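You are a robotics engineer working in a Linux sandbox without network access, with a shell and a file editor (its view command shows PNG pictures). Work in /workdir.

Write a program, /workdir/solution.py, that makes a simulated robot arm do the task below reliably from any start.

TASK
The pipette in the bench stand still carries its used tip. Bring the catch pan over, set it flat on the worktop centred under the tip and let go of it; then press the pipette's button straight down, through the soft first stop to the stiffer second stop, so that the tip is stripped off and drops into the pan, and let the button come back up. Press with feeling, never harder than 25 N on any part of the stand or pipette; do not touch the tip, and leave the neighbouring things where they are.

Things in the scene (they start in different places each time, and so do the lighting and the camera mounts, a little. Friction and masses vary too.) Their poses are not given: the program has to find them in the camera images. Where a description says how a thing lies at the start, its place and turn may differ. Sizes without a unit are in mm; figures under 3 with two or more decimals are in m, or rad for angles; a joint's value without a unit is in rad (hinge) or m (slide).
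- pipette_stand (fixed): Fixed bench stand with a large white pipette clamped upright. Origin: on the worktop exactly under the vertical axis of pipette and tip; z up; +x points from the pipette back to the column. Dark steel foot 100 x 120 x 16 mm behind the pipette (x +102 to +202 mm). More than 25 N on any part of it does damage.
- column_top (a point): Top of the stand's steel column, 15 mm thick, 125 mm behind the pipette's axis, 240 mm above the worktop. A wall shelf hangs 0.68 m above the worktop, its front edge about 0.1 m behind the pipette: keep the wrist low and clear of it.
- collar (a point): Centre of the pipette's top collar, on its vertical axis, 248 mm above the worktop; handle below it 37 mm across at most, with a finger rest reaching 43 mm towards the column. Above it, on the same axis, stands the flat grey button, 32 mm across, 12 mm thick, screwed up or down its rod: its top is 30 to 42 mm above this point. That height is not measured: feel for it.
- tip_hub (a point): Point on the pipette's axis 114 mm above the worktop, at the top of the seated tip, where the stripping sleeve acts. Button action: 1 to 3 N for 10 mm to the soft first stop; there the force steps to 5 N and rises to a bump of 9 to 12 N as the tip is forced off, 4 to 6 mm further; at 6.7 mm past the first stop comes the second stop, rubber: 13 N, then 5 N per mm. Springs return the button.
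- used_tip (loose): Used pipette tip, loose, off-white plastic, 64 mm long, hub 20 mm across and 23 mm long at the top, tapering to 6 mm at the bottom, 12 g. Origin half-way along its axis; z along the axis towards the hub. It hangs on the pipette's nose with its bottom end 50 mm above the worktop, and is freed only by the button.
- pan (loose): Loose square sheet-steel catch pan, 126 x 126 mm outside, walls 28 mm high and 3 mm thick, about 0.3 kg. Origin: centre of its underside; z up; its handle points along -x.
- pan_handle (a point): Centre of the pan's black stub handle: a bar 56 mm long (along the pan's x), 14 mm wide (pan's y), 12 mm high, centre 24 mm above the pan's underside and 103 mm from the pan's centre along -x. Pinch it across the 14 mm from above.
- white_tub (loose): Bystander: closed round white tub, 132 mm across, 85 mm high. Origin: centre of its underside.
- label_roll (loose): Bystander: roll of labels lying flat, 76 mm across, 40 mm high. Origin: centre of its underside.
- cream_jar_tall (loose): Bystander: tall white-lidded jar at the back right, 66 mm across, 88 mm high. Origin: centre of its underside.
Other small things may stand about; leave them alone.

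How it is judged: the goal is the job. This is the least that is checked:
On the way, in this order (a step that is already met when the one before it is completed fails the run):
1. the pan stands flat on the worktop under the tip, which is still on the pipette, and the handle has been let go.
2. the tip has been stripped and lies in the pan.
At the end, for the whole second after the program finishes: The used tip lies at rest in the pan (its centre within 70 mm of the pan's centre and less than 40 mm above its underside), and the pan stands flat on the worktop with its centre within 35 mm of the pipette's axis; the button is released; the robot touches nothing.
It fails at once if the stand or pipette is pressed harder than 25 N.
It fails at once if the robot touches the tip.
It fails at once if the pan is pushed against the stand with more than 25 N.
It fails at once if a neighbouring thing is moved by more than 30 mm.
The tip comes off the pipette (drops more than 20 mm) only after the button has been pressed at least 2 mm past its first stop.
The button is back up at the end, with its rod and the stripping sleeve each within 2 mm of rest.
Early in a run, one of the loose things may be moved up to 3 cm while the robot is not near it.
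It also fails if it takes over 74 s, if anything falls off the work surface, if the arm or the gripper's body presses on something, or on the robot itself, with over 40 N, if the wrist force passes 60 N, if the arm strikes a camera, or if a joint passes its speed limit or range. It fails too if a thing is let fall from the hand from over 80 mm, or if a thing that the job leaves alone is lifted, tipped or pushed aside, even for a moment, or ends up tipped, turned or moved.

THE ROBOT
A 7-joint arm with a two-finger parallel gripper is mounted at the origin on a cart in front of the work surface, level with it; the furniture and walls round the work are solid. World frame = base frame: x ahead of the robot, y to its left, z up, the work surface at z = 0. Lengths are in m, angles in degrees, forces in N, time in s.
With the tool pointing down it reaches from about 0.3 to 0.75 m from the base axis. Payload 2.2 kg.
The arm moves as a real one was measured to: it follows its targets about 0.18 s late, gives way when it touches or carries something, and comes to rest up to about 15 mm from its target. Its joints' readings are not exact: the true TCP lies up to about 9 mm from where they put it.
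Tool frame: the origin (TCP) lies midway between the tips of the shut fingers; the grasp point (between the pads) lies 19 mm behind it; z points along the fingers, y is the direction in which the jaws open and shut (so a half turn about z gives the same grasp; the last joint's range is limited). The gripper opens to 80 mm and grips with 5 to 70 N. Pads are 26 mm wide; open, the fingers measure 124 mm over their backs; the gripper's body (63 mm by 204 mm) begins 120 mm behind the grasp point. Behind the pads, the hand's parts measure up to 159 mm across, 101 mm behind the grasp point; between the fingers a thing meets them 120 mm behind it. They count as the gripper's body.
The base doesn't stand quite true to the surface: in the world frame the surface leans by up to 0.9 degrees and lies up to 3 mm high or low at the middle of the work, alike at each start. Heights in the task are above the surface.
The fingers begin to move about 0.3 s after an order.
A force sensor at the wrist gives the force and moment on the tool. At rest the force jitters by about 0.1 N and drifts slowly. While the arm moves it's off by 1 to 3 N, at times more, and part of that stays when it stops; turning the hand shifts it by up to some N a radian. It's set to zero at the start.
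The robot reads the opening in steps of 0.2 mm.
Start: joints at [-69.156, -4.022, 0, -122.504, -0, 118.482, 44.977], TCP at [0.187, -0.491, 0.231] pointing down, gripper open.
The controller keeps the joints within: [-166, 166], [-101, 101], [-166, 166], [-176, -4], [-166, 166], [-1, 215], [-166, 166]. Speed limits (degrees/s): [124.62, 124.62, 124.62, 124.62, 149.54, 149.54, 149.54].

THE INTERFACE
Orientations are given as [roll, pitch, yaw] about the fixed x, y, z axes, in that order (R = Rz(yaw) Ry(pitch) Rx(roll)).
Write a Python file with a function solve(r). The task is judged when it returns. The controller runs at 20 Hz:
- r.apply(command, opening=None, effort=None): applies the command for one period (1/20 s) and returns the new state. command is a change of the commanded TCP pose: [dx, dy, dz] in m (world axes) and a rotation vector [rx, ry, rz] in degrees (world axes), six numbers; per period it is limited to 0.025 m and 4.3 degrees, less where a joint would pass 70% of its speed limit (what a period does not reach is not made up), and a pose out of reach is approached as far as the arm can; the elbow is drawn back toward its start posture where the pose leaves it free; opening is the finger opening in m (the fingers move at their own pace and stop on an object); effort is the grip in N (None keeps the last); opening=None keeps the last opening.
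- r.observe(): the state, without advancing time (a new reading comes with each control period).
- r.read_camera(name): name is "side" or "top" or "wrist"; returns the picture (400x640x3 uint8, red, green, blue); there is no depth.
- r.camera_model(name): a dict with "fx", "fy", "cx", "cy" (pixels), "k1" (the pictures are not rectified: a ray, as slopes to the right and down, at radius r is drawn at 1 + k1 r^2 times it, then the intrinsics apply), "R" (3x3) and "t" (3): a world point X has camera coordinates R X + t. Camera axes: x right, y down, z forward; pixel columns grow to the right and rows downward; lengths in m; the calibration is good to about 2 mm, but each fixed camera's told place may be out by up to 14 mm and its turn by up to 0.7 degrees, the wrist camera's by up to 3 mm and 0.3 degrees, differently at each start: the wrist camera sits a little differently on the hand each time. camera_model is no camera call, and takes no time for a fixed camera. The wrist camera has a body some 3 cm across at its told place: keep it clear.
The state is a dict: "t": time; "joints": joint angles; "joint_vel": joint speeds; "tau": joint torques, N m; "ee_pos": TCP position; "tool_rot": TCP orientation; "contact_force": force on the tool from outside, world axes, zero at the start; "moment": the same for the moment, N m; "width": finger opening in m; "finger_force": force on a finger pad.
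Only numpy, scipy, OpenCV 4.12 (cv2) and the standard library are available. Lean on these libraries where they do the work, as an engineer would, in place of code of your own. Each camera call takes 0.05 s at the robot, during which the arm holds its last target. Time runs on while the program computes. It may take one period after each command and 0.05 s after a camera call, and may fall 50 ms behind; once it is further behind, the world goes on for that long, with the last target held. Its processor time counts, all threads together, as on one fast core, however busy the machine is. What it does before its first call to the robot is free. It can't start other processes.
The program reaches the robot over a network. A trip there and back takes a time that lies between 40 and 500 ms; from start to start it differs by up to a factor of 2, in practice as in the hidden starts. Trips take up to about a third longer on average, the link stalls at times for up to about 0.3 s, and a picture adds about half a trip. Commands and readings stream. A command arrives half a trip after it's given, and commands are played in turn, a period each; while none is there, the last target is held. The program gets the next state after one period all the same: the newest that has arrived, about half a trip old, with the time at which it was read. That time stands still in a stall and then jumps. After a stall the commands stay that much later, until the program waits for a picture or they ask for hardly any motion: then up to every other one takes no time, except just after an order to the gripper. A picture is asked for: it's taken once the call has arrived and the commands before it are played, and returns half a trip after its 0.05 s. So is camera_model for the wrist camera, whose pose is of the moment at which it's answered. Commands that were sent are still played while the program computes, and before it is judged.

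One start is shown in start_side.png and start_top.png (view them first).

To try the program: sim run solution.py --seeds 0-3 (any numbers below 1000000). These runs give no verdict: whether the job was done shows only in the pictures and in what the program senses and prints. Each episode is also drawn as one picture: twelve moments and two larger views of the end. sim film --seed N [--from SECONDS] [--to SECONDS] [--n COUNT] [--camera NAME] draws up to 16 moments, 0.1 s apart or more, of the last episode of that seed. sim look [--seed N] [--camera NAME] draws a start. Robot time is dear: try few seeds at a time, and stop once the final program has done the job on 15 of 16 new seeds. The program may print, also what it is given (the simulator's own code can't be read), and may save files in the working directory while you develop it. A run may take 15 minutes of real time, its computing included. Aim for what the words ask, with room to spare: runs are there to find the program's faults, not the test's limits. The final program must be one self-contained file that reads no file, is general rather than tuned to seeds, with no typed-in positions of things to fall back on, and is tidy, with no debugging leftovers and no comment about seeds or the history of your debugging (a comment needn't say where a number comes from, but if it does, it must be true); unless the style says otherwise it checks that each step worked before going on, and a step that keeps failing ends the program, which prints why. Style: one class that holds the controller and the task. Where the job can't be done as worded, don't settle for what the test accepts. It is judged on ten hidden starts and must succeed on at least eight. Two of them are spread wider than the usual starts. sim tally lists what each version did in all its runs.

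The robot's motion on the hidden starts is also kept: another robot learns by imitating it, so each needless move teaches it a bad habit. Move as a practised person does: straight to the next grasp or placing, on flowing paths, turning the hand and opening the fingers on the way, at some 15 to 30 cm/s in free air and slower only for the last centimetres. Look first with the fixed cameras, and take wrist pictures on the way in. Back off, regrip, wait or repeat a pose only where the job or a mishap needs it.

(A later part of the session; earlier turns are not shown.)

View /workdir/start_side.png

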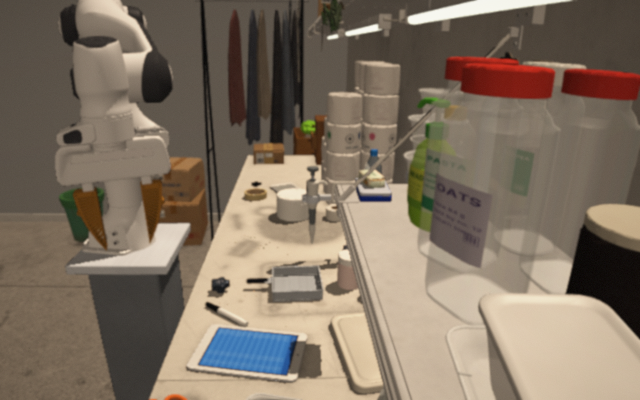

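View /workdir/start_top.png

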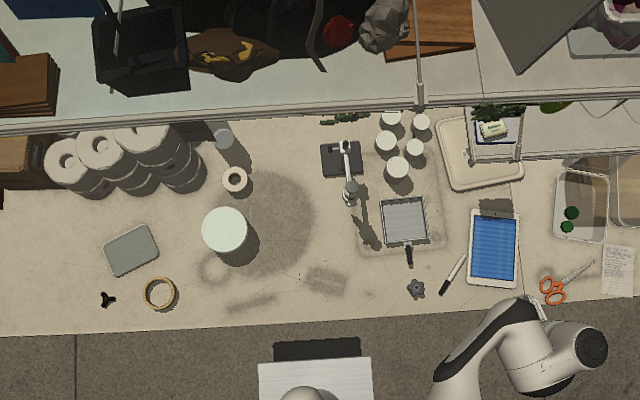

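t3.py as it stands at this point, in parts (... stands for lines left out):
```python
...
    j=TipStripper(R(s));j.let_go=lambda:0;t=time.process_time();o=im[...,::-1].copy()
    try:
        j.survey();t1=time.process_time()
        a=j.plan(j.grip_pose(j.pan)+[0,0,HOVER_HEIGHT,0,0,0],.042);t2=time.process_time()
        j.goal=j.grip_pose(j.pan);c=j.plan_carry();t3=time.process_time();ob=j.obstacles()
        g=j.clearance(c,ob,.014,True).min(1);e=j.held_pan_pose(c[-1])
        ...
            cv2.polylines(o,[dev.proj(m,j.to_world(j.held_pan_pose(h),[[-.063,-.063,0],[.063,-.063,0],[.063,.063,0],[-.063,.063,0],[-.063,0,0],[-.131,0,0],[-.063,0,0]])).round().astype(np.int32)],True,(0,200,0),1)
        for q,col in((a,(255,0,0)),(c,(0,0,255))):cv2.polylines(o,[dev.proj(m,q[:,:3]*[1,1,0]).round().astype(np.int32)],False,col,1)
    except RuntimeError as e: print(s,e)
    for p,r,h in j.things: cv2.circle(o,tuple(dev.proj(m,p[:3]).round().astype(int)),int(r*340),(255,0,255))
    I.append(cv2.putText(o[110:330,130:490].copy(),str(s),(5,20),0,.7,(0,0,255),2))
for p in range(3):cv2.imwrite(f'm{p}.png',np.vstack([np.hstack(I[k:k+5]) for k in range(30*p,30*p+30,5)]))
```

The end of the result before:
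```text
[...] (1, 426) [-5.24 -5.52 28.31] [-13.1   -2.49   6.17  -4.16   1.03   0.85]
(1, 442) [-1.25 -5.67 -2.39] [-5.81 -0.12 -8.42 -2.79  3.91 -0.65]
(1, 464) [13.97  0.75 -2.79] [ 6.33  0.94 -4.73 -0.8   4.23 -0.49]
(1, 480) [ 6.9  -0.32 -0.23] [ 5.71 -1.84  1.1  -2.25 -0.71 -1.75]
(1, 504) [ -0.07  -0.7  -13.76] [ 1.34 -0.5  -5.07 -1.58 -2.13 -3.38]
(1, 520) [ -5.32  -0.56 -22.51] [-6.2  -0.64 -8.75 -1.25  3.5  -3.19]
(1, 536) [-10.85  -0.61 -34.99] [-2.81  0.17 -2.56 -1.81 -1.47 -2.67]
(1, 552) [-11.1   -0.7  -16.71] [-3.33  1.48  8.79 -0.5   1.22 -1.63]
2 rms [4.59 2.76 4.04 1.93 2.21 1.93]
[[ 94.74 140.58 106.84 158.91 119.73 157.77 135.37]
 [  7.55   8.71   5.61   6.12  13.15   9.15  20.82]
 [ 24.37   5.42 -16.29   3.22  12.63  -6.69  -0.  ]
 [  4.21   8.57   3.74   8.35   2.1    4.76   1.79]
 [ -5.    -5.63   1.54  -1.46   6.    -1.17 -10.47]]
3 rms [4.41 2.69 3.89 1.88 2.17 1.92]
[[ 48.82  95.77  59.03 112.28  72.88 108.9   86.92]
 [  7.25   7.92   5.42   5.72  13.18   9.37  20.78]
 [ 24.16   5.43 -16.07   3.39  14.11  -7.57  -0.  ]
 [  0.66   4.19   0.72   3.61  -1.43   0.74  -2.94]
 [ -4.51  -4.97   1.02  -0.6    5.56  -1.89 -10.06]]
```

```bash
cd /workdir; python3 - <<'E'
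s=open('ident.py').read()
s=s[:s.index('def model')]+'''
c=np.array([7.5,8,5.5,6,13,9,20])*1e-3
for ri,(J,E,V,q,F) in enumerate(D):
    dq=np.einsum('nij,nj->ni',np.linalg.pinv(J),V);s=np.zeros(7);S=[];u=np.zeros(3);U=[]
    for i in range(len(q)):
        s=np.clip(s+dq[max(i-4,0)],-c,c);S.append(s)
        u=u+V[max(i-4,0),:3];u*=min(1,.005/(np.linalg.norm(u)+1e-9));U.append(u)
    fr=np.einsum('nij,nj->ni',J,np.array(S))[:,:3];U=np.array(U)
    lag=sum(w*np.vstack([np.zeros((j,6)),V[:len(V)-j]]) for j,w in enumerate([1,1,1,.8,.5,.3]))
    sp=np.array([np.abs(V[max(i-8,0):i+1,:3]).max() for i in range(len(V))])/.05
    ok=(sp<.06)&(np.abs(F[:,2])<.1);e=(E-lag)[:,:3]
    rms=lambda x:np.sqrt((x[ok]**2).mean(0))*1e3
    print(ok.sum(),rms(e),'joint',rms(e-fr),rms(e-.6*fr),'cart',rms(e-U))
    for i in np.flatnonzero(ok)[::8]:print(i,e[i]*1e3,fr[i]*1e3)
'''
open('ident3.py','w').write(s)
E
OPENBLAS_NUM_THREADS=1 python3 ident3.py
```

```text
[ -0.   -0.  312.3]
[ -0.   -0.  312.3]
260 [3.75 2.56 3.71] joint [3.84 4.11 2.75] [3.61 3.08 2.78] cart [2.48 2.46 4.8 ]
0 [ 0.43  0.41 -0.19] [0. 0. 0.]
48 [ 0.94 -0.36 -3.49] [ 2.41  7.51 -5.46]
56 [ 0.57 -0.65 -3.87] [ 2.38  7.48 -5.47]
86 [ 0.96 -3.51 -1.41] [ 0.49  6.34 -5.13]
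126 [-5.54  5.29  2.98] [-2.43  5.09 -0.39]
134 [-5.61  4.97  2.96] [-2.43  5.11 -0.39]
166 [-1.24  3.22 -2.36] [-3.23  3.8  -3.86]
212 [-3.01  0.82  5.21] [-1.03 -6.51  5.15]
220 [-2.01  0.3   3.48] [-0.99 -6.64  5.13]
252 [ 5.07 -1.3   3.32] [ 3.88 -4.33  0.63]
260 [ 5.13 -1.54  2.85] [ 3.91 -4.33  0.65]
306 [ 3.84 -0.93  3.83] [2.14 3.64 0.03]
314 [ 4.13 -1.25  2.85] [2.23 3.71 0.01]
352 [ 4.58 -1.52  2.91] [1.86 0.02 0.41]
360 [ 3.21 -3.02  1.37] [1.77 0.08 0.37]
368 [-4.47  4.79  5.03] [3.96 2.05 2.92]
376 [-5.62  7.66  6.36] [2.86 0.8  2.63]
384 [-7.16  4.58  5.79] [3.11 4.59 2.35]
392 [-7.08  0.69  5.6 ] [1.04 3.23 1.73]
400 [-5.27 -0.52  4.63] [1.92 3.59 2.2 ]
408 [-4.74 -2.94  2.41] [-0.71 -0.71 -0.2 ]
416 [-4.54 -2.28  2.24] [-0.77 -0.8  -0.26]
424 [-3.93 -0.36  1.8 ] [-1.33 -0.46 -1.24]
432 [-2.45 -0.7  -2.12] [-3.23  0.88 -4.56]
440 [-1.59 -0.81 -3.89] [-3.11  1.44 -4.52]
448 [-1.39 -0.72 -3.54] [-2.95  2.04 -4.44]
456 [-1.14 -0.62 -3.46] [-2.6   2.47 -4.23]
464 [-0.76 -0.53 -3.36] [-2.05  2.75 -3.9 ]
472 [-0.26 -0.48 -3.26] [-1.29  2.84 -3.44]
480 [ 0.31 -0.62 -3.19] [-0.38  2.6  -2.87]
488 [ 1.09 -0.48 -3.18] [ 0.67  1.95 -2.2 ]
566 [-1.94  0.54  5.19] [-3.6   1.64  0.05]
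574 [-1.85  0.45  4.85] [-3.61  1.62  0.04]
112 [5.82 3.02 3.29] joint [4.53 4.95 3.79] [4.95 4.06 3.39] cart [3.97 2.75 3.84]
0 [ 0.21  0.18 -0.06] [0. 0. 0.]
142 [ 5.46 -4.75 -0.89] [ 0.43  3.64 -3.66]
150 [ 5.89 -5.06 -0.92] [ 1.06  2.66 -3.  ]
158 [ 5.75 -5.29 -0.49] [ 1.06  2.65 -2.58]
232 [ 9.45 -2.64  0.76] [ 3.46  3.52 -0.17]
240 [ 8.56 -1.04 -2.56] [ 3.34  3.15 -0.2 ]
256 [ 7.26 -3.4  -2.6 ] [ 3.08  1.58 -0.22]
351 [ 6.89 -1.22 -1.11] [ 3.18 -1.26 -0.15]
359 [ 6.46 -3.21 -1.22] [ 3.18 -1.24 -0.15]
367 [ 5.95 -3.11  5.29] [-2.61  3.04  0.36]
375 [1.24 1.29 8.03] [-0.9   2.71  1.38]
396 [ 0.07  0.22 -0.16] [-0.93  3.85 -2.65]
415 [-2.17 -3.65 -5.63] [ 3.09 -0.87 -0.16]
481 [ 7.44 -0.23  3.05] [ 0.11  4.12 -6.11]
```

```bash
cd /workdir; for s in 1 2 5 8 11 20 24 25 33 41 48 58; do f=$(sim look --seed $s --camera side | cut -d' ' -f2); mv $f looks/side_$s.png; done; python3 -c "
import pickle,numpy as np,cv2,glob
L=pickle.load(open(sorted(glob.glob('logs/*'))[0],'rb'))
I=[L['side'][0][...,::-1],L['side'][1][...,::-1]]+[cv2.imread(f) for f in sorted(glob.glob('looks/side*'))]
I=[cv2.resize(i[140:290,260:370],None,fx=2.6,fy=2.6,interpolation=cv2.INTER_CUBIC) for i in I]
cv2.imwrite('m.png',np.vstack([np.hstack(I[:7]),np.hstack(I[7:])]))"
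```

View /workdir/m.png

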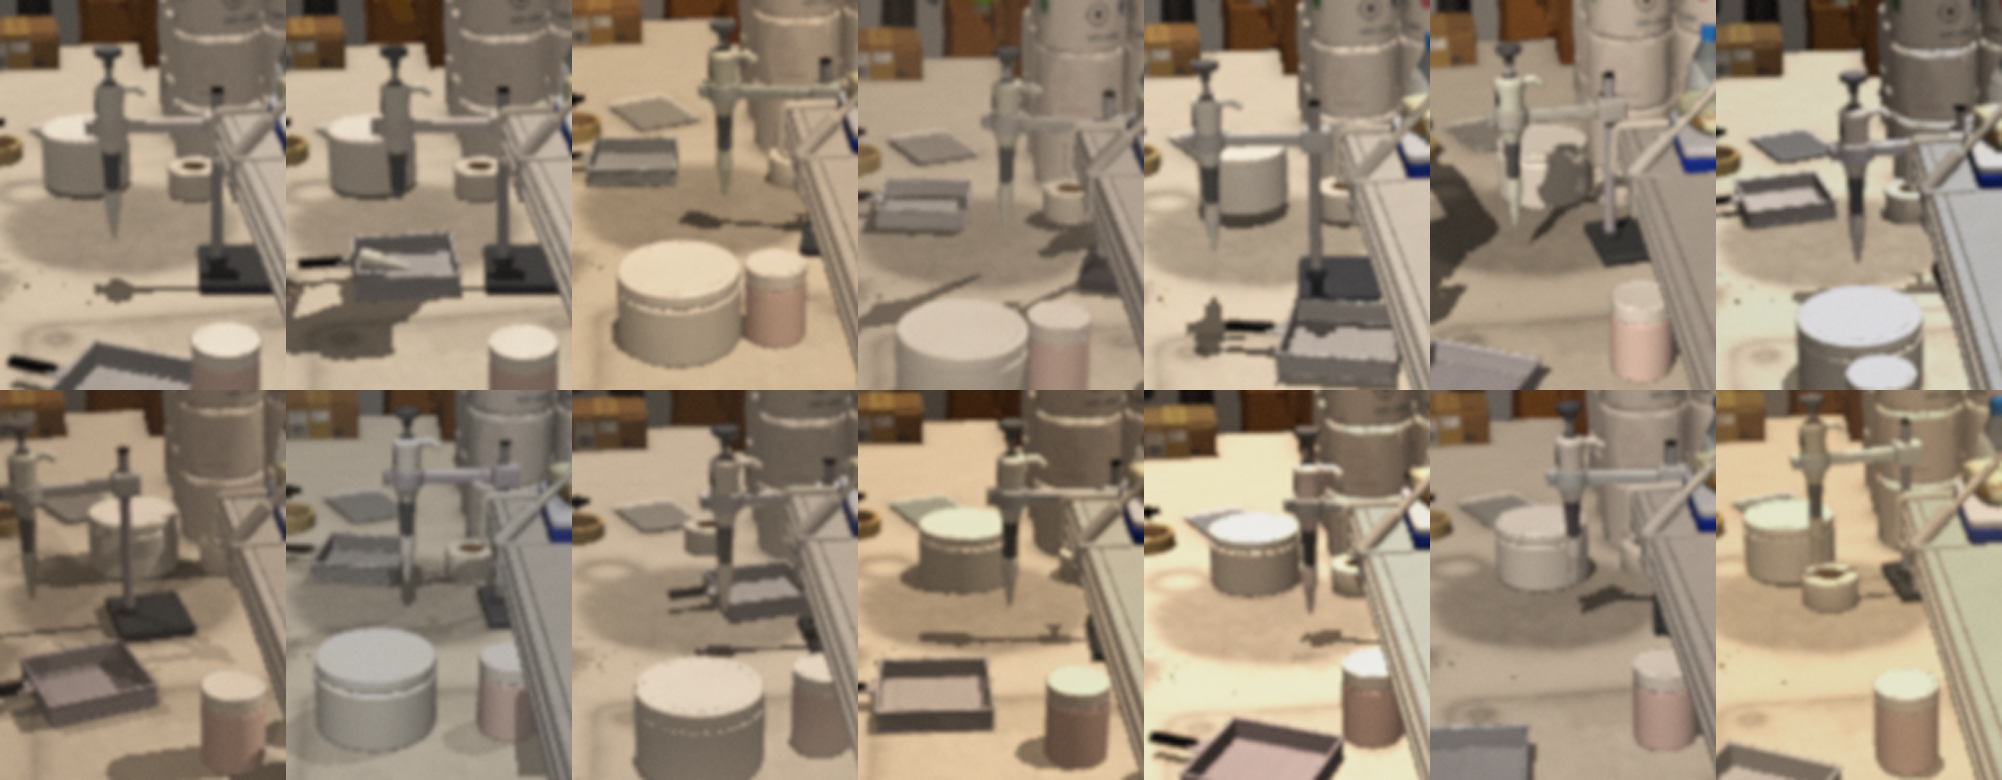

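```bash
cd /workdir; python3 - <<'E'
s=open('solution.py').read()
def rep(a,b):
    global s
    assert s.count(a)==1,a
    s=s.replace(a,b)
def between(a,b,new):
    global s
    i=s.index(a);j=s.index(b,i);s=s[:i]+new+s[j:]
between('TUB, ROLL, JAR =','SEARCH_X','''# Round things: radius, height, the circles on top as (radius, shade), how many to look for, least score
ROUND_THINGS = ((0.066, 0.085, ((0.066, -1),), 1, 0.30),  # tub
                (0.038, 0.040, ((0.038, -1), (0.019, 1)), 1, 0.40),  # label roll
                (0.047, 0.025, ((0.048, 1), (0.037, -1)), 1, 0.45),  # ring of tape
                (0.033, 0.088, ((0.032, -1),), 6, 0.50))  # jars
''')
rep('ARM_STIFFNESS = 1500.0  # N/m, on the high side\n','''ARM_STIFFNESS = 900.0  # N/m, on the high side
ARM_SLACK = 0.004  # friction leaves the hand about this far short of its target
PAN_SAG = 0.006  # the hand sinks about this far under the pan's weight
PRESS_CREEP = 0.0008  # m/N that the leaning hand creeps forward as it presses down
''')
rep('0.333, 0.317,','0.333, 0.312,')
rep('HOVER_HEIGHT = 0.15\n','FAR_LOOK, NEAR_LOOK = 0.16, 0.055  # heights above the grip for wrist pictures\n')
rep('MARGIN = 0.035\n','AIR_MARGIN, CARRY_MARGIN = 0.07, 0.035  # clearances that paths aim for\nTOP_CAMERA_ERROR = 0.035\n')
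rep('PRESS_FORCE, SECOND_STOP_FORCE, SECOND_STOP_TRAVEL = 18.0, 15.5, 0.014','FIRST_STOP_FORCE, SECOND_STOP_FORCE, PRESS_FORCE = 4.0, 16.5, 19.0\nLEAST_STRIP_TRAVEL = 0.004')
between('        self.goal = self.hand_pose()  # where','    # ------------------------------------------------------------------ the task','''        self.goal = self.hand_pose()  # where the hand should be
        self.bias = np.zeros(6)  # learnt correction to the goal
        self.slack = np.zeros(3)  # lead in the direction of travel, against friction
        self.aims = [self.goal.copy()]  # goal plus bias, for each period so far
        self.last_goal, self.last_command = self.goal.copy(), self.goal.copy()
        self.stale = 0  # periods since the last fresh reading
        self.forces = [self.state["contact_force"]]

        self.pan = self.stand = self.button = self.route = None
        self.things = []  # (pose, radius, height, edges) of the round bystanders
        self.top_offset = np.zeros(4)  # from where the top camera sees things to where the hand finds them

''')
between('        for size, count, least in','    def place_pan','''        for radius, height, circles, count, least in ROUND_THINGS:
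            edges = np.vstack([self.circle(0, height, *circle, 32) for circle in circles])
            for guess in self.candidates(view, edges, [0.0], count):
                pose, score = self.fit(view, lambda eye: edges, guess, 0.003)
                taken = [self.pan] + [thing[0] for thing in self.things]
                if score > least and min(np.linalg.norm((pose - other)[:2]) for other in taken) > 0.05:
                    self.things.append((pose, radius, height, edges))
        for pose, radius, _, _ in self.things:
            if np.linalg.norm((pose - self.stand)[:2]) < radius + PAN_HALF - CENTRED:
                raise RuntimeError("a thing that must be left alone stands where the pan has to go")

''')
between('    def place_pan','    # ------------------------------------------------------------------ control','''    def place_pan(self):
        return self.grasp_pan() or self.carry_pan() or self.check_pan(self.look_at_button())

    def grasp_pan(self):
        """Come down on the handle by sight and pinch it."""
        near = self.grip_pose(self.pan, NEAR_LOOK)
        tight = self.clearance(near[None], self.obstacles(), GRIP_OPENING, False).min() < TOP_CAMERA_ERROR
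        if tight and self.button is None:
            pan = self.look_at_pan(FAR_LOOK)
            if pan is not None:
                self.register(pan)
        pan = self.look_at_pan(NEAR_LOOK)
        if pan is None:
            self.pan = self.look_at_pan(FAR_LOOK, self.pan)
            return "the wrist camera does not see the pan"
        above = self.grip_pose(pan, 0.7 * NEAR_LOOK)
        path = self.curve([self.goal, above, above, self.grip_pose(pan)])
        if not self.follow(path, AIR_SPEED / 3, landing=0.7, guard=8.0):
            self.pan = pan
            return "the hand met something on its way down to the handle"

        self.step(opening=0.0, effort=GRIP_FORCE)
        if self.button is None:
            self.register(pan)
        self.pan = pan
        self.route = self.plan_carry()
        self.wait_until(lambda: self.state["finger_force"] > GRIP_FORCE / 2 or self.state["width"] < 0.004, 3.0)
        if not self.holding():
            self.let_go()
            return "the fingers missed the handle"
        return None

    def look_at_pan(self, height, otherwise=None):
        """Go to a height above the handle and measure the pan from there."""
        self.follow(self.plan(self.grip_pose(self.pan, height)), AIR_SPEED, landing=0.7, opening=GRIP_OPENING)
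        pan, score = self.fit(self.look(), self.pan_edges, self.pan, 0.056, turn=0.17, rise=0.016)
        return pan if score > 0.35 else otherwise

    def register(self, pan):
        """Carry the top camera's findings over to where the wrist camera sees the pan.

        A fresh top picture is used, because the pan or a bystander may have been moved.
        """
        view = self.make_view(self.r.read_camera("top"), self.top_cam)
        self.catch_up()
        expected = self.pan - self.top_offset
        seen, score = self.fit(view, self.pan_edges, expected, 0.036, turn=0.17)
        offset = (pan - (seen if score > 0.3 else expected)) * [1, 1, 1, 0]
        for i, (pose, radius, height, edges) in enumerate(self.things):
            expected = pose - self.top_offset
            seen, score = self.fit(view, lambda eye: edges, expected, 0.033)
            self.things[i] = ((seen if score > 0.5 else expected) + offset, radius, height, edges)
        self.stand = self.stand - self.top_offset + offset
        self.pan, self.top_offset = pan, offset

    def holding(self):
        return abs(self.state["width"] - 2 * HANDLE_HALF) < 0.006

    def carry_pan(self):
        self.bias[2] += PAN_SAG
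        arrived = self.follow(self.route, CARRY_SPEED, landing=0.9, guard=12.0, lift=LIFT)
        held, landed = self.holding(), self.set_down()
        self.let_go()
        self.bias[2] -= PAN_SAG
        self.pan = self.held_pan_pose(self.hand_pose())
        if not arrived:
            return "the pan met something on the way"
        if not held:
            return "the pan slipped out of the fingers"
        return None if landed else "the worktop was not felt under the pan"

    def set_down(self):
        """Lower the pan until the worktop takes its weight."""
        carrying, start = self.force(6)[2], self.goal[2]
        for _ in range(int(8 / PERIOD)):
            support, lowered = self.force()[2] - carrying, start - self.goal[2]
            if support > 3.5 or lowered > LIFT + 0.03:
                return support > 3.5
            self.goal[2] -= PERIOD * (0.025 if lowered < LIFT else self.feeling_speed(7.5 - support))
            self.step(adapt=(1, 1, 0, 1, 0, 0))
        return False

    def let_go(self):
        self.step(opening=GRIP_OPENING, adapt=0)
        if not self.wait_until(lambda: self.state["width"] > 2 * HANDLE_HALF + 0.006, 3.0):
            raise RuntimeError("the fingers do not open")

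    def look_at_button(self):
        """Come up in front of the button, shutting the fingers, and measure its place."""
        yaw = np.clip(self.goal[3], -0.5, 0.5)
        spot = self.to_world([*self.stand[:3], yaw], [-0.07, 0, BUTTON_Z + 0.04])
        end = np.array([*spot, yaw, PRESS_LEAN, 0])
        rise = self.goal + [0, 0, end[2] - self.goal[2], 0, 0, 0]
        path = self.curve([self.goal, (self.goal + rise) / 2, (rise + end) / 2, end])
        self.follow(path, AIR_SPEED, shut_above=self.stand[2] + 0.07)
        view = self.look()
        stand, score = self.fit(view, self.stand_edges, self.stand, 0.036, turn=0.07, rise=0.008)
        if score < 0.25:
            raise RuntimeError("the wrist camera does not see the stand")
        rim = self.circle(0, 0, BUTTON_RADIUS, 0, 48)
        self.stand = stand
        self.button = self.fit(view, lambda eye: rim, stand + [0, 0, BUTTON_Z, 0], 0.003, rise=0.008)[0][:3]
        return view

    def check_pan(self, view):
        pan, score = self.fit(view, self.pan_edges, self.pan, 0.014, turn=0.04)
        if score < 0.15:
            return "the pan is not to be seen where it was put down"
        self.pan = pan
        off = np.linalg.norm((pan - self.stand)[:2])
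        return None if off < CENTRED else f"the pan stands {1000 * off:.0f} mm off the pipette's axis"

    def strip_tip(self):
        """Press the button with the lower corner of the shut fingertips, and let it up again."""
        yaw = self.goal[3]
        corner = FINGERTIP_HALF * np.array([np.cos(PRESS_LEAN), 0, np.sin(PRESS_LEAN)])
        ready = np.array([*self.to_world([*self.button, yaw], corner + [0, 0, 0.014]), yaw, PRESS_LEAN, 0])
        over = ready + [0, 0, 0.025, 0, 0, 0]
        self.follow(self.curve([self.goal, over, over, ready]), AIR_SPEED / 2, landing=0.6)
        fault = self.press()
        self.follow(self.curve([self.goal, over]), 0.08, adapt=0)
        if not self.wait_until(lambda: self.hand_pose()[2] > ready[2] + 0.008, 3.0):
            raise RuntimeError("the hand does not come off the button")
        if fault:
            self.look_at_button()
        return fault

    def press(self):
        """Push straight down to the second stop, ever slower as the force builds up."""
        free, first_stop, creep = self.force(6), None, 0.0
        forward = np.array([np.cos(self.goal[3]), np.sin(self.goal[3])])
        for _ in range(int(12 / PERIOD)):
            force, z = self.force() - free, self.hand_pose()[2]
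            if first_stop is None and force[2] > FIRST_STOP_FORCE:
                first_stop = z
            if force[2] > SECOND_STOP_FORCE:
                return None if first_stop - z > LEAST_STRIP_TRAVEL else "the fingers met something rigid"
            if np.linalg.norm(force) > PRESS_FORCE + 1:
                return "the fingers are pushed aside"
            if z < self.button[2] - 0.028:
                return "the fingers missed the button"
            self.goal[2] -= PERIOD * self.feeling_speed(PRESS_FORCE - force[2])
            more = 0.3 * max(PRESS_CREEP * force[2] - creep, 0)
            self.bias[:2] -= more * forward
            creep += more
            self.step(adapt=(1, 1, 0, 0, 0, 0) if force[2] < 2 else 0)
        return "the second stop was not reached"

    def feeling_speed(self, spare_force):
        """A downward speed at which the commands whose effect is not yet felt cannot use up the spare force."""
        unfelt = self.aims[max(0, len(self.aims) - 1 - self.lag - self.stale)][2] - self.aims[-1][2]
        return np.clip((spare_force / ARM_STIFFNESS - unfelt) / 0.15, 0, 0.025)

''')
between('    def step(self','    def follow(','''    def step(self, opening=None, effort=None, adapt=1):
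        """Command the goal for one period, and learn the bias along the axes in adapt."""
        self.slack += (self.goal - self.last_goal)[:3]
        self.slack *= ARM_SLACK / max(np.linalg.norm(self.slack), ARM_SLACK)
        self.aims.append(self.goal + self.bias)
        command = self.aims[-1] + [*self.slack, 0, 0, 0]
        turn = self.hand_rotation(command) * self.hand_rotation(self.last_command).inv()
        before = self.state["t"]
        self.state = self.r.apply([*(command - self.last_command)[:3], *turn.as_rotvec(degrees=True)],
                                  opening=opening, effort=effort)
        self.last_goal, self.last_command = self.goal.copy(), command
        self.stale = self.stale + 1 if self.state["t"] == before else 0
        if self.stale:
            return
        self.forces.append(self.state["contact_force"])
        due = np.array([self.aims[max(0, len(self.aims) - 1 - self.lag + k)] for k in (-2, 0, 2)])
        error = (due.mean(0) - self.hand_pose() - self.bias) * POSE_SCALE
        # An error along the way the hand is moving may be mere lateness, so it is discounted.
        moving = (due[2] - due[0]) * POSE_SCALE
        error -= moving * (moving @ error) / (moving @ moving + 0.002 ** 2)
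        self.bias += np.clip(0.1 * np.multiply(adapt, error), -0.001, 0.001) / POSE_SCALE
        self.bias = np.clip(self.bias, -0.03 / POSE_SCALE, 0.03 / POSE_SCALE)

    def catch_up(self):
        """After a picture every command sent has been played."""
        self.state = self.r.observe()
        self.aims += [self.aims[-1]] * (self.lag + 2)

    def wait_until(self, done, seconds):
        for _ in range(int(seconds / PERIOD)):
            if done():
                return True
            self.step(adapt=0)
        return done()

''')
rep('''        self.state = self.r.observe()
        self.sent += [self.sent[-1]] * self.lag
''','''        self.catch_up()
        self.goal = self.last_goal = self.hand_pose()
        self.bias = self.aims[-1] - self.goal
''')
rep('''    def grip_pose(self, pan):
        return np.array([*self.to_world(pan, GRIP_AT), pan[3]''','''    def grip_pose(self, pan, height=0.0):
        return np.array([*self.to_world(pan, GRIP_AT + [0, 0, height]), pan[3]''')
rep('for pose, radius, height in self.things:\n            low','for pose, radius, height, _ in self.things:\n            low')
rep('''        crowding = np.maximum(1 - self.clearance(path, obstacles, opening, with_pan).min(1) / MARGIN, 0)
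''','''        gaps = self.clearance(path, obstacles, opening, with_pan).min(1)
        crowding = np.maximum(1 - gaps / (CARRY_MARGIN if with_pan else AIR_MARGIN), 0)
''')
between('    def plan(self','        def bend','''    def plan(self, end):
        """A path for the open hand, which keeps high and comes to its end from above."""
        obstacles = self.obstacles()
        inner = np.linspace(self.goal, end, 4)[1:3]
        inner[1] = 0.5 * (inner[1] + end)
        inner[:, 2] = np.maximum(inner[:, 2], end[2] + 0.3 * min(np.linalg.norm((end - self.goal)[:2]), 0.4))

''')
rep('self.path_costs(bend(v, 24), obstacles, opening, False), np.zeros(6),\n                             bounds','self.path_costs(bend(v, 24), obstacles, GRIP_OPENING, False),\n                             np.zeros(6), bounds')
rep('bounds=([-0.2, -0.2, -1e-3] * 2, 0.2), x_scale=0.05, ftol=1e-2, max_nfev=12)','bounds=([-0.2, -0.2, -1e-3] * 2, 0.2), x_scale=0.05,\n                             ftol=1e-2, max_nfev=12)')
between('    def lid_edges','    # ------------------------------------------------------------------ vision','')
between('    def make_view','    def candidates','''    def make_view(self, image, cam):
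        """A picture's edges at three degrees of blur, leaving out the orange fingers."""
        image = image.astype(np.float32)
        # Blue is favoured because it best tells white and grey things from the beige worktop.
        grey = np.log(image @ np.float32([0.1, 0.2, 0.7]) + 8)
        soft = cv2.blur(image, (3, 3))
        keep = cv2.erode((soft[..., 2] > 0.3 * soft[..., 0] - 4).astype(np.float32), np.ones((7, 7)))[..., None]
        wide = max(1.3, 0.002 * cam["fx"] / self.eye_of(cam)[2])
        return dict(cam=cam, grey=grey, fields=[keep * self.gradient(grey, blur) for blur in (wide, 1.2, 0.7)])

''')
rep('guess, 0.009, 0.12) for guess in self.candidates(view, flat_edges, yaws, 3)]','guess, 0.009, turn=0.12)\n                for guess in self.candidates(view, flat_edges, yaws, 3)]')
between('    def fit(self','def solve','''    def fit(self, view, model, guess, reach, turn=0.0, rise=0.0):
        """The best pose of an edge model within a reach, a turn and a rise of the guess, and its score."""
        cam, eye, pose = view["cam"], self.eye_of(view["cam"]), np.array(guess, float)
        wide, middle, fine = view["fields"]

        def span(limit, step):
            return np.linspace(-limit, limit, 2 * int(np.ceil(limit / step)) + 1)

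        for field, step, limits in ((wide, 0.0035, (reach, turn, 0)), (middle, 0.0015, (0.003, min(turn, 0.03), rise))):
            edges = model((eye - pose[:3]) @ self.yaw_matrix(pose[3]))
            sight = eye - self.to_world(pose, edges[:, :3].mean(0))
            up = np.array([*sight / sight[2], 0])  # along the line of sight, so only the apparent size changes
            shifts = np.stack(np.meshgrid(*[span(limits[0], step)] * 2), -1).reshape(-1, 2)
            poses = [pose + [0, 0, 0, a] + h * up for a in span(limits[1], step / 0.08) for h in span(limits[2], 0.004)]
            scores = np.array([self.edge_scores(field, cam, edges, p, shifts) for p in poses])
            i, j = np.unravel_index(scores.argmax(), scores.shape)
            pose = poses[i] + [*shifts[j], 0, 0]

        moves = np.array([[0.001, 0, 0, 0], [0, 0.001, 0, 0], [0, 0, 0, 0.01], 0.002 * up])
        moves = moves[[True, True, turn > 0, rise > 0]]
        simplex = np.vstack([np.zeros(len(moves)), np.eye(len(moves))])
        best = minimize(lambda v: -self.edge_scores(fine, cam, edges, pose + v @ moves)[0], simplex[0],
                        method="Nelder-Mead", options=dict(initial_simplex=simplex, xatol=0.1, fatol=1e-3))
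        return pose + best.x @ moves, -best.fun


''')
open('solution.py','w').write(s)
t=open('t3.py').read()
t=t.replace("j.plan(j.grip_pose(j.pan)+[0,0,HOVER_HEIGHT,0,0,0],.042)","j.plan(j.grip_pose(j.pan,NEAR_LOOK))").replace("for p,r,h in j.things","for p,r,h,_ in j.things").replace("'off %.0f","'knob %.0f'%(1e3*j.clearance(c,(np.array([[.335,-.285,.02,.025]]),np.array([True])),.014,True).min()),'near %.0f'%(1e3*j.clearance(a[-1:],ob,.042,False).min()),[int(t[1]*1e3) for t in j.things],'off %.0f")
open('t3.py','w').write(t)
E
OPENBLAS_NUM_THREADS=1 python3 t3.py
```

View /workdir/m2.png

```text
-122 [0.284]; -145 [0.171]; -146 [0.167]; -163 [0.071]; -171 [0.023]; -152 [0.136]; -136 [0.219]; -126 [0.25]; -120 [0.298]; -159 [0.097]; 
0 t 0.37 0.02 0.08 appr gap 142 el 155 grasp 141 carry 4 4 28 el 80 knob 33 near 142 [66, 38, 47, 33, 33] off 1 yaw -27->3
1 t 0.37 0.02 0.07 appr gap 63 el 18 grasp 45 carry 50 30 30 el 123 knob 308 near 63 [66, 38, 47, 33, 33] off 1 yaw -4->-23
2 t 0.38 0.02 0.11 appr gap 13 el 177 grasp 13 carry 13 13 26 el 31 knob 78 near 13 [66, 38, 47, 33] off 1 yaw -14->6
3 t 0.39 0.02 0.07 appr gap 162 el 73 grasp 163 carry 82 28 28 el 72 knob 32 near 162 [66, 38, 47, 33, 33] off 1 yaw -7->14
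4 t 0.39 0.02 0.07 appr gap 29 el 23 grasp 7 carry 19 19 30 el 135 knob 268 near 29 [66, 38, 47, 33] off 1 yaw 9->-25
5 t 0.39 0.02 0.11 appr gap 151 el 140 grasp 149 carry 29 22 22 el 88 knob 39 near 151 [66, 38, 47, 33, 33] off 2 yaw -26->-2
6 t 0.38 0.02 0.12 appr gap 102 el 180 grasp 102 carry 51 22 22 el 40 knob 23 near 102 [66, 38, 47, 33] off 2 yaw 9->14
7 t 0.39 0.02 0.09 appr gap 55 el 63 grasp 137 carry 50 19 19 el 73 knob 188 near 158 [66, 38, 47, 33, 33] off 2 yaw -33->-40
8 a thing that must be left alone stands where the pan has to go
9 t 0.37 0.02 0.07 appr gap 98 el 76 grasp 97 carry 67 20 21 el 17 knob 77 near 98 [66, 38, 47, 33] off 2 yaw -18->36
10 t 0.36 0.03 0.09 appr gap 48 el 51 grasp 121 carry 38 21 21 el 39 knob 141 near 140 [66, 38, 47, 33, 33] off 2 yaw -27->-43
11 t 0.37 0.02 0.08 appr gap 102 el 20 grasp 82 carry 95 30 30 el 108 knob 297 near 102 [66, 38, 47, 33, 33] off 1 yaw -4->-21
12 t 0.36 0.02 0.09 appr gap 88 el 20 grasp 89 carry 73 29 29 el 69 knob 257 near 88 [66, 38, 47, 33, 33] off 0 yaw 6->-8
13 t 0.38 0.03 0.09 appr gap 33 el 41 grasp 47 carry -1 -1 29 el 32 knob 183 near 48 [66, 38, 47, 33, 33] off 1 yaw 13->-15
14 t 0.38 0.02 0.10 appr gap 107 el 87 grasp 157 carry 41 12 12 el 126 knob 203 near 171 [66, 38, 47, 33, 33] off 5 yaw -19->-24
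15 t 0.39 0.02 0.07 appr gap 59 el 19 grasp 41 carry 47 29 29 el 35 knob 249 near 59 [66, 38, 47, 33] off 1 yaw 7->-24
16 t 0.39 0.02 0.11 appr gap 50 el 19 grasp 119 carry 86 6 6 el 12 knob 168 near 120 [66, 38, 47, 33, 33] off 12 yaw 12->-32
17 t 0.39 0.02 0.08 appr gap 62 el 31 grasp 43 carry 55 19 19 el 18 knob 209 near 62 [66, 38, 47, 33, 33] off 2 yaw 19->-22
18 t 0.39 0.02 0.09 appr gap 38 el 59 grasp 38 carry 37 23 23 el 101 knob 277 near 38 [66, 38, 47, 33] off 1 yaw 20->-1
19 t 0.39 0.02 0.09 appr gap 88 el 59 grasp 105 carry 36 26 26 el 159 knob 325 near 115 [66, 38, 47, 33] off 1 yaw -25->-27
20 t 0.38 0.02 0.07 appr gap 202 el 87 grasp 201 carry 77 29 29 el 59 knob -14 near 202 [66, 38, 33, 33] off 1 yaw -26->11
21 t 0.39 0.02 0.09 appr gap 169 el 81 grasp 169 carry 13 13 22 el 45 knob 38 near 169 [66, 38, 47, 33, 33] off 2 yaw -0->6
22 t 0.37 0.02 0.10 appr gap 80 el 48 grasp 55 carry 43 16 16 el 129 knob 236 near 80 [66, 38, 47, 33, 33, 33] off 3 yaw -23->-40
23 t 0.38 0.02 0.08 appr gap 94 el 19 grasp 96 carry 93 29 29 el 71 knob 287 near 108 [66, 38, 47, 33, 33] off 1 yaw 4->-15
24 t 0.38 0.02 0.07 appr gap 110 el 20 grasp 92 carry 70 22 22 el 83 knob 191 near 110 [66, 38, 47, 33] off 1 yaw 12->-13
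25 t 0.37 0.02 0.08 appr gap 93 el 96 grasp 94 carry 41 18 18 el 19 knob 58 near 93 [66, 38, 47, 33] off 3 yaw 17->37
26 t 0.36 0.02 0.09 appr gap 117 el 21 grasp 97 carry 102 21 21 el 76 knob 214 near 117 [66, 38, 47, 33] off 2 yaw -10->-19
27 t 0.37 0.02 0.08 appr gap 75 el 35 grasp 92 carry 59 25 25 el 54 knob 246 near 113 [66, 38, 47, 33, 33] off 1 yaw -3->-20
28 t 0.39 0.02 0.12 appr gap 48 el 35 grasp 82 carry 21 16 16 el 41 knob 201 near 82 [66, 38, 47, 33, 33] off 3 yaw -7->-42
29 t 0.38 0.02 0.09 appr gap 55 el 75 grasp 63 carry 32 20 20 el 70 knob 176 near 64 [66, 38, 47, 33, 33] off 2 yaw -6->-13
30 t 0.38 0.02 0.07 appr gap 302 el 210 grasp 296 carry 146 20 20 el 35 knob 26 near 302 [66, 38, 47, 33] off 2 yaw 15->42
31 t 0.40 0.02 0.08 appr gap 51 el 37 grasp 50 carry 13 13 29 el 45 knob 162 near 52 [66, 38, 47, 33, 33] off 1 yaw 14->-8
32 t 0.41 0.02 0.09 appr gap 165 el 101 grasp 166 carry 160 21 21 el 102 knob 63 near 165 [66, 38, 47] off 2 yaw -13->7
33 t 0.39 0.02 0.11 appr gap 74 el 20 grasp 51 carry 56 22 22 el 103 knob 306 near 74 [66, 38, 47, 33, 33] off 1 yaw -8->-16
34 t 0.39 0.02 0.09 appr gap 168 el 135 grasp 168 carry 12 12 22 el 34 knob 38 near 168 [66, 38, 47, 33, 33] off 2 yaw -4->24
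35 t 0.38 0.03 0.09 appr gap 40 el 68 grasp 193 carry 58 22 22 el 37 knob 102 near 193 [66, 38, 47, 33, 33] off 2 yaw -22->-46
36 t 0.37 0.02 0.07 appr gap 69 el 37 grasp 42 carry 53 16 16 el 70 knob 146 near 69 [66, 38, 47, 33] off 4 yaw -6->-19
37 t 0.39 0.02 0.09 appr gap 140 el 208 grasp 140 carry 140 22 22 el 29 knob 49 near 140 [66, 38, 47] off 1 yaw -6->24
38 t 0.36 0.02 0.18 appr gap 33 el 72 grasp 14 carry 26 16 16 el 89 knob 102 near 33 [66, 38, 47, 33] off 3 yaw -41->-63
39 t 0.36 0.02 0.08 appr gap 140 el 187 grasp 135 carry 43 17 18 el 16 knob 22 near 140 [66, 38, 47, 33, 33] off 3 yaw -4->34
40 t 0.37 0.02 0.08 appr gap 134 el 117 grasp 134 carry 2 2 16 el 19 knob 16 near 134 [66, 38, 47, 33, 33] off 4 yaw -23->24
41 t 0.37 0.03 0.09 appr gap 15 el 82 grasp 13 carry 13 13 29 el 118 knob 209 near 15 [66, 38, 47, 33, 33] off 1 yaw 16->-3
42 t 0.38 0.02 0.11 appr gap 48 el 52 grasp 87 carry 36 24 24 el 42 knob 223 near 87 [66, 38, 47, 33, 33] off 1 yaw 7->-12
43 t 0.39 0.02 0.07 appr gap 203 el 202 grasp 203 carry 47 22 22 el 110 knob 53 near 203 [66, 38, 47, 33] off 2 yaw 11->35
44 t 0.38 0.02 0.09 appr gap 112 el 157 grasp 110 carry 30 26 26 el 42 knob 23 near 112 [66, 38, 47, 33, 33] off 1 yaw -5->17
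45 t 0.38 0.02 0.12 appr gap 58 el 62 grasp 138 carry 63 14 14 el 120 knob 156 near 137 [66, 38, 47, 33, 33] off 4 yaw -27->-63
46 t 0.40 0.02 0.12 appr gap 51 el 171 grasp 51 carry 34 22 22 el 24 knob 43 near 51 [66, 38, 47, 33, 33] off 1 yaw 14->28
47 t 0.39 0.02 0.09 appr gap 39 el 38 grasp 42 carry 42 28 29 el 96 knob 270 near 45 [66, 38, 47, 33] off 1 yaw 39->8
48 t 0.39 0.02 0.07 appr gap 179 el 71 grasp 176 carry 65 23 23 el 74 knob 68 near 179 [66, 38, 47, 33, 33] off 1 yaw 1->12
49 t 0.40 0.02 0.08 appr gap 92 el 19 grasp 75 carry 63 24 24 el 99 knob 238 near 92 [66, 38, 47, 33, 33] off 1 yaw 15->-8
50 t 0.37 0.02 0.10 appr gap 29 el 32 grasp 3 carry 12 12 16 el 114 knob 287 near 29 [66, 38, 47, 33, 33] off 4 yaw 2->-34
51 t 0.39 0.02 0.08 appr gap 52 el 58 grasp 53 carry 36 29 29 el 111 knob 266 near 52 [66, 38, 47, 33] off 0 yaw 10->-5
52 t 0.39 0.02 0.07 appr gap 84 el 20 grasp 62 carry 76 30 30 el 121 knob 290 near 84 [66, 38, 47, 33, 33] off 1 yaw -4->-25
53 t 0.37 0.02 0.08 appr gap 82 el 112 grasp 81 carry 15 15 29 el 43 knob 114 near 82 [66, 38, 47, 33] off 1 yaw 9->29
54 t 0.37 0.02 0.09 appr gap 38 el 17 grasp 106 carry 71 16 16 el 18 knob 161 near 119 [66, 38, 47, 33, 33] off 4 yaw 32->-42
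55 t 0.37 0.02 0.09 appr gap 192 el 184 grasp 193 carry 37 18 18 el 87 knob 36 near 192 [66, 38, 47, 33, 33] off 3 yaw 12->57
56 t 0.39 0.02 0.09 appr gap 51 el 134 grasp 51 carry 8 8 29 el 92 knob 112 near 51 [66, 38, 47, 33, 33] off 1 yaw 0->17
57 t 0.41 0.02 0.07 appr gap 163 el 114 grasp 163 carry 8 8 23 el 52 knob 7 near 163 [66, 38, 47, 33] off 2 yaw -4->17
58 t 0.41 0.02 0.09 appr gap 266 el 125 grasp 265 carry 109 18 18 el 91 knob -24 near 266 [66, 38, 47, 33, 33] off 3 yaw -3->21
59 t 0.40 0.05 0.12 appr gap -1 el 193 grasp 28 carry 28 21 25 el 25 knob 233 near 28 [66, 38, 47] off 1 yaw -14->-29
60 t 0.40 0.02 0.11 appr gap 94 el 20 grasp 117 carry 27 21 21 el 80 knob 264 near 140 [66, 38, 47, 33, 33] off 2 yaw -22->-42
61 t 0.39 0.03 0.15 appr gap 29 el 18 grasp 53 carry 36 17 17 el 19 knob 242 near 53 [66, 38, 47, 33, 33] off 4 yaw 17->-27
62 t 0.36 0.02 0.09 appr gap 72 el 28 grasp 45 carry 53 18 18 el 132 knob 338 near 72 [66, 38, 47, 33, 33] off 3 yaw -32->-25
63 t 0.38 0.02 0.10 appr gap 187 el 145 grasp 187 carry 31 18 18 el 18 knob 77 near 187 [66, 38, 47, 33, 33] off 3 yaw 1->39
64 t 0.41 0.04 0.14 appr gap 23 el 50 grasp 25 carry 25 22 27 el 25 knob 193 near 25 [66, 38, 47, 33] off 1 yaw -8->-23
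65 t 0.37 0.02 0.12 appr gap 83 el 151 grasp 83 carry 51 8 8 el 99 knob 160 near 83 [66, 38, 47, 33, 33] off 7 yaw -6->11
66 t 0.38 0.02 0.12 appr gap 99 el 160 grasp 91 carry 35 15 15 el 19 knob 92 near 99 [66, 38, 47, 33] off 4 yaw 23->40
67 t 0.36 0.02 0.09 appr gap 87 el 104 grasp 85 carry 14 14 26 el 17 knob 26 near 87 [66, 38, 47, 33, 33] off 1 yaw -36->10
68 t 0.37 0.02 0.10 appr gap 74 el 191 grasp 64 carry 38 23 23 el 70 knob 78 near 74 [66, 38, 47, 33, 33, 33] off 1 yaw 20->26
69 t 0.36 0.02 0.10 appr gap 54 el 40 grasp 80 carry 52 23 25 el 31 knob 203 near 98 [66, 38, 47, 33, 33, 33] off 1 yaw 28->-3
70 t 0.36 0.02 0.09 appr gap 172 el 161 grasp 173 carry 43 25 25 el 63 knob 8 near 172 [66, 38, 47, 33, 33] off 1 yaw 2->25
71 t 0.38 0.02 0.10 appr gap 67 el 131 grasp 60 carry 28 25 25 el 105 knob 82 near 67 [66, 38, 47, 33, 33] off 1 yaw 5->5
72 t 0.37 0.02 0.09 appr gap 156 el 155 grasp 156 carry 0 0 23 el 77 knob 37 near 156 [66, 38, 47, 33, 33] off 2 yaw -13->7
73 t 0.39 0.02 0.15 appr gap 76 el 65 grasp 72 carry 70 22 22 el 18 knob 3 near 76 [66, 38, 47, 33, 33] off 1 yaw -18->27
74 t 0.39 0.02 0.09 appr gap 45 el 24 grasp 82 carry 66 27 29 el 18 knob 158 near 84 [66, 38, 47, 33, 33] off 1 yaw 29->-20
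75 t 0.38 0.02 0.09 appr gap 100 el 194 grasp 92 carry 38 24 24 el 147 knob 127 near 100 [66, 38, 47, 33, 33] off 1 yaw 21->33
76 t 0.37 0.02 0.10 appr gap 49 el 17 grasp 28 carry 41 18 18 el 21 knob 290 near 49 [66, 38, 47, 33, 33] off 2 yaw -21->-21
77 t 0.37 0.03 0.09 appr gap 32 el 19 grasp 66 carry 63 25 29 el 19 knob 264 near 70 [66, 38, 47, 33, 33] off 1 yaw 29->-17
78 t 0.38 0.02 0.10 appr gap 68 el 170 grasp 67 carry 67 18 18 el 73 knob 149 near 68 [66, 38, 47] off 3 yaw -3->13
79 t 0.36 0.02 0.10 appr gap 52 el 208 grasp 40 carry 22 18 18 el 210 knob 161 near 52 [66, 38, 47, 33, 33] off 2 yaw 31->58
80 t 0.39 0.02 0.07 appr gap 52 el 19 grasp 34 carry 44 21 21 el 50 knob 208 near 52 [66, 38, 47, 33] off 2 yaw 1->-17
81 t 0.38 0.03 0.13 appr gap 31 el 36 grasp 31 carry 31 17 18 el 18 knob 147 near 31 [66, 38, 47, 33, 33] off 2 yaw 13->-33
82 t 0.38 0.02 0.07 appr gap 158 el 103 grasp 157 carry 11 11 29 el 21 knob -36 near 158 [66, 38, 47, 33] off 1 yaw -15->23
83 t 0.39 0.02 0.10 appr gap 132 el 129 grasp 132 carry 8 8 20 el 63 knob -4 near 132 [66, 38, 47, 33] off 2 yaw 9->6
84 t 0.37 0.02 0.08 appr gap 119 el 39 grasp 104 carry 47 22 22 el 108 knob 260 near 123 [66, 38, 47, 33, 33] off 1 yaw -3->-14
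85 t 0.36 0.02 0.10 appr gap 118 el 198 grasp 118 carry 32 22 22 el 30 knob 64 near 118 [66, 38, 47, 33, 33] off 1 yaw -9->16
86 t 0.36 0.02 0.09 appr gap 55 el 34 grasp 106 carry 71 16 16 el 21 knob 152 near 130 [66, 38, 47, 33, 33] off 3 yaw -24->-38
87 t 0.37 0.02 0.08 appr gap 106 el 56 grasp 84 carry 24 18 18 el 179 knob 286 near 106 [66, 38, 47, 33, 33, 33] off 2 yaw -36->-43
88 t 0.40 0.02 0.09 appr gap 60 el 36 grasp 37 carry 50 24 24 el 78 knob 231 near 60 [66, 38, 47, 33, 33] off 1 yaw 12->-15
89 t 0.37 0.02 0.10 appr gap 221 el 166 grasp 221 carry 67 19 19 el 97 knob 22 near 221 [66, 38, 47, 33, 33] off 2 yaw 18->46
90 t 0.38 0.02 0.12 appr gap 163 el 129 grasp 163 carry 7 7 16 el 72 knob 46 near 163 [66, 38, 47, 33, 33] off 3 yaw 39->24
91 t 0.38 0.03 0.08 appr gap 48 el 60 grasp 127 carry 127 22 22 el 29 knob 157 near 153 [66, 38, 47, 33, 33] off 2 yaw -14->-33
92 t 0.38 0.03 0.10 appr gap 40 el 54 grasp 158 carry 3 3 17 el 21 knob 79 near 163 [66, 38, 47, 33, 33] off 3 yaw -43->-48
93 t 0.38 0.02 0.13 appr gap 78 el 192 grasp 69 carry 32 15 15 el 90 knob 127 near 78 [66, 38, 47, 33] off 3 yaw 34->45
94 t 0.37 0.02 0.10 appr gap 48 el 34 grasp 112 carry 67 18 29 el 16 knob 103 near 110 [66, 38, 47, 33, 33] off 1 yaw 23->22
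95 t 0.37 0.02 0.08 appr gap 190 el 123 grasp 190 carry 34 19 19 el 69 knob 11 near 190 [66, 38, 47, 33] off 2 yaw -5->13
```

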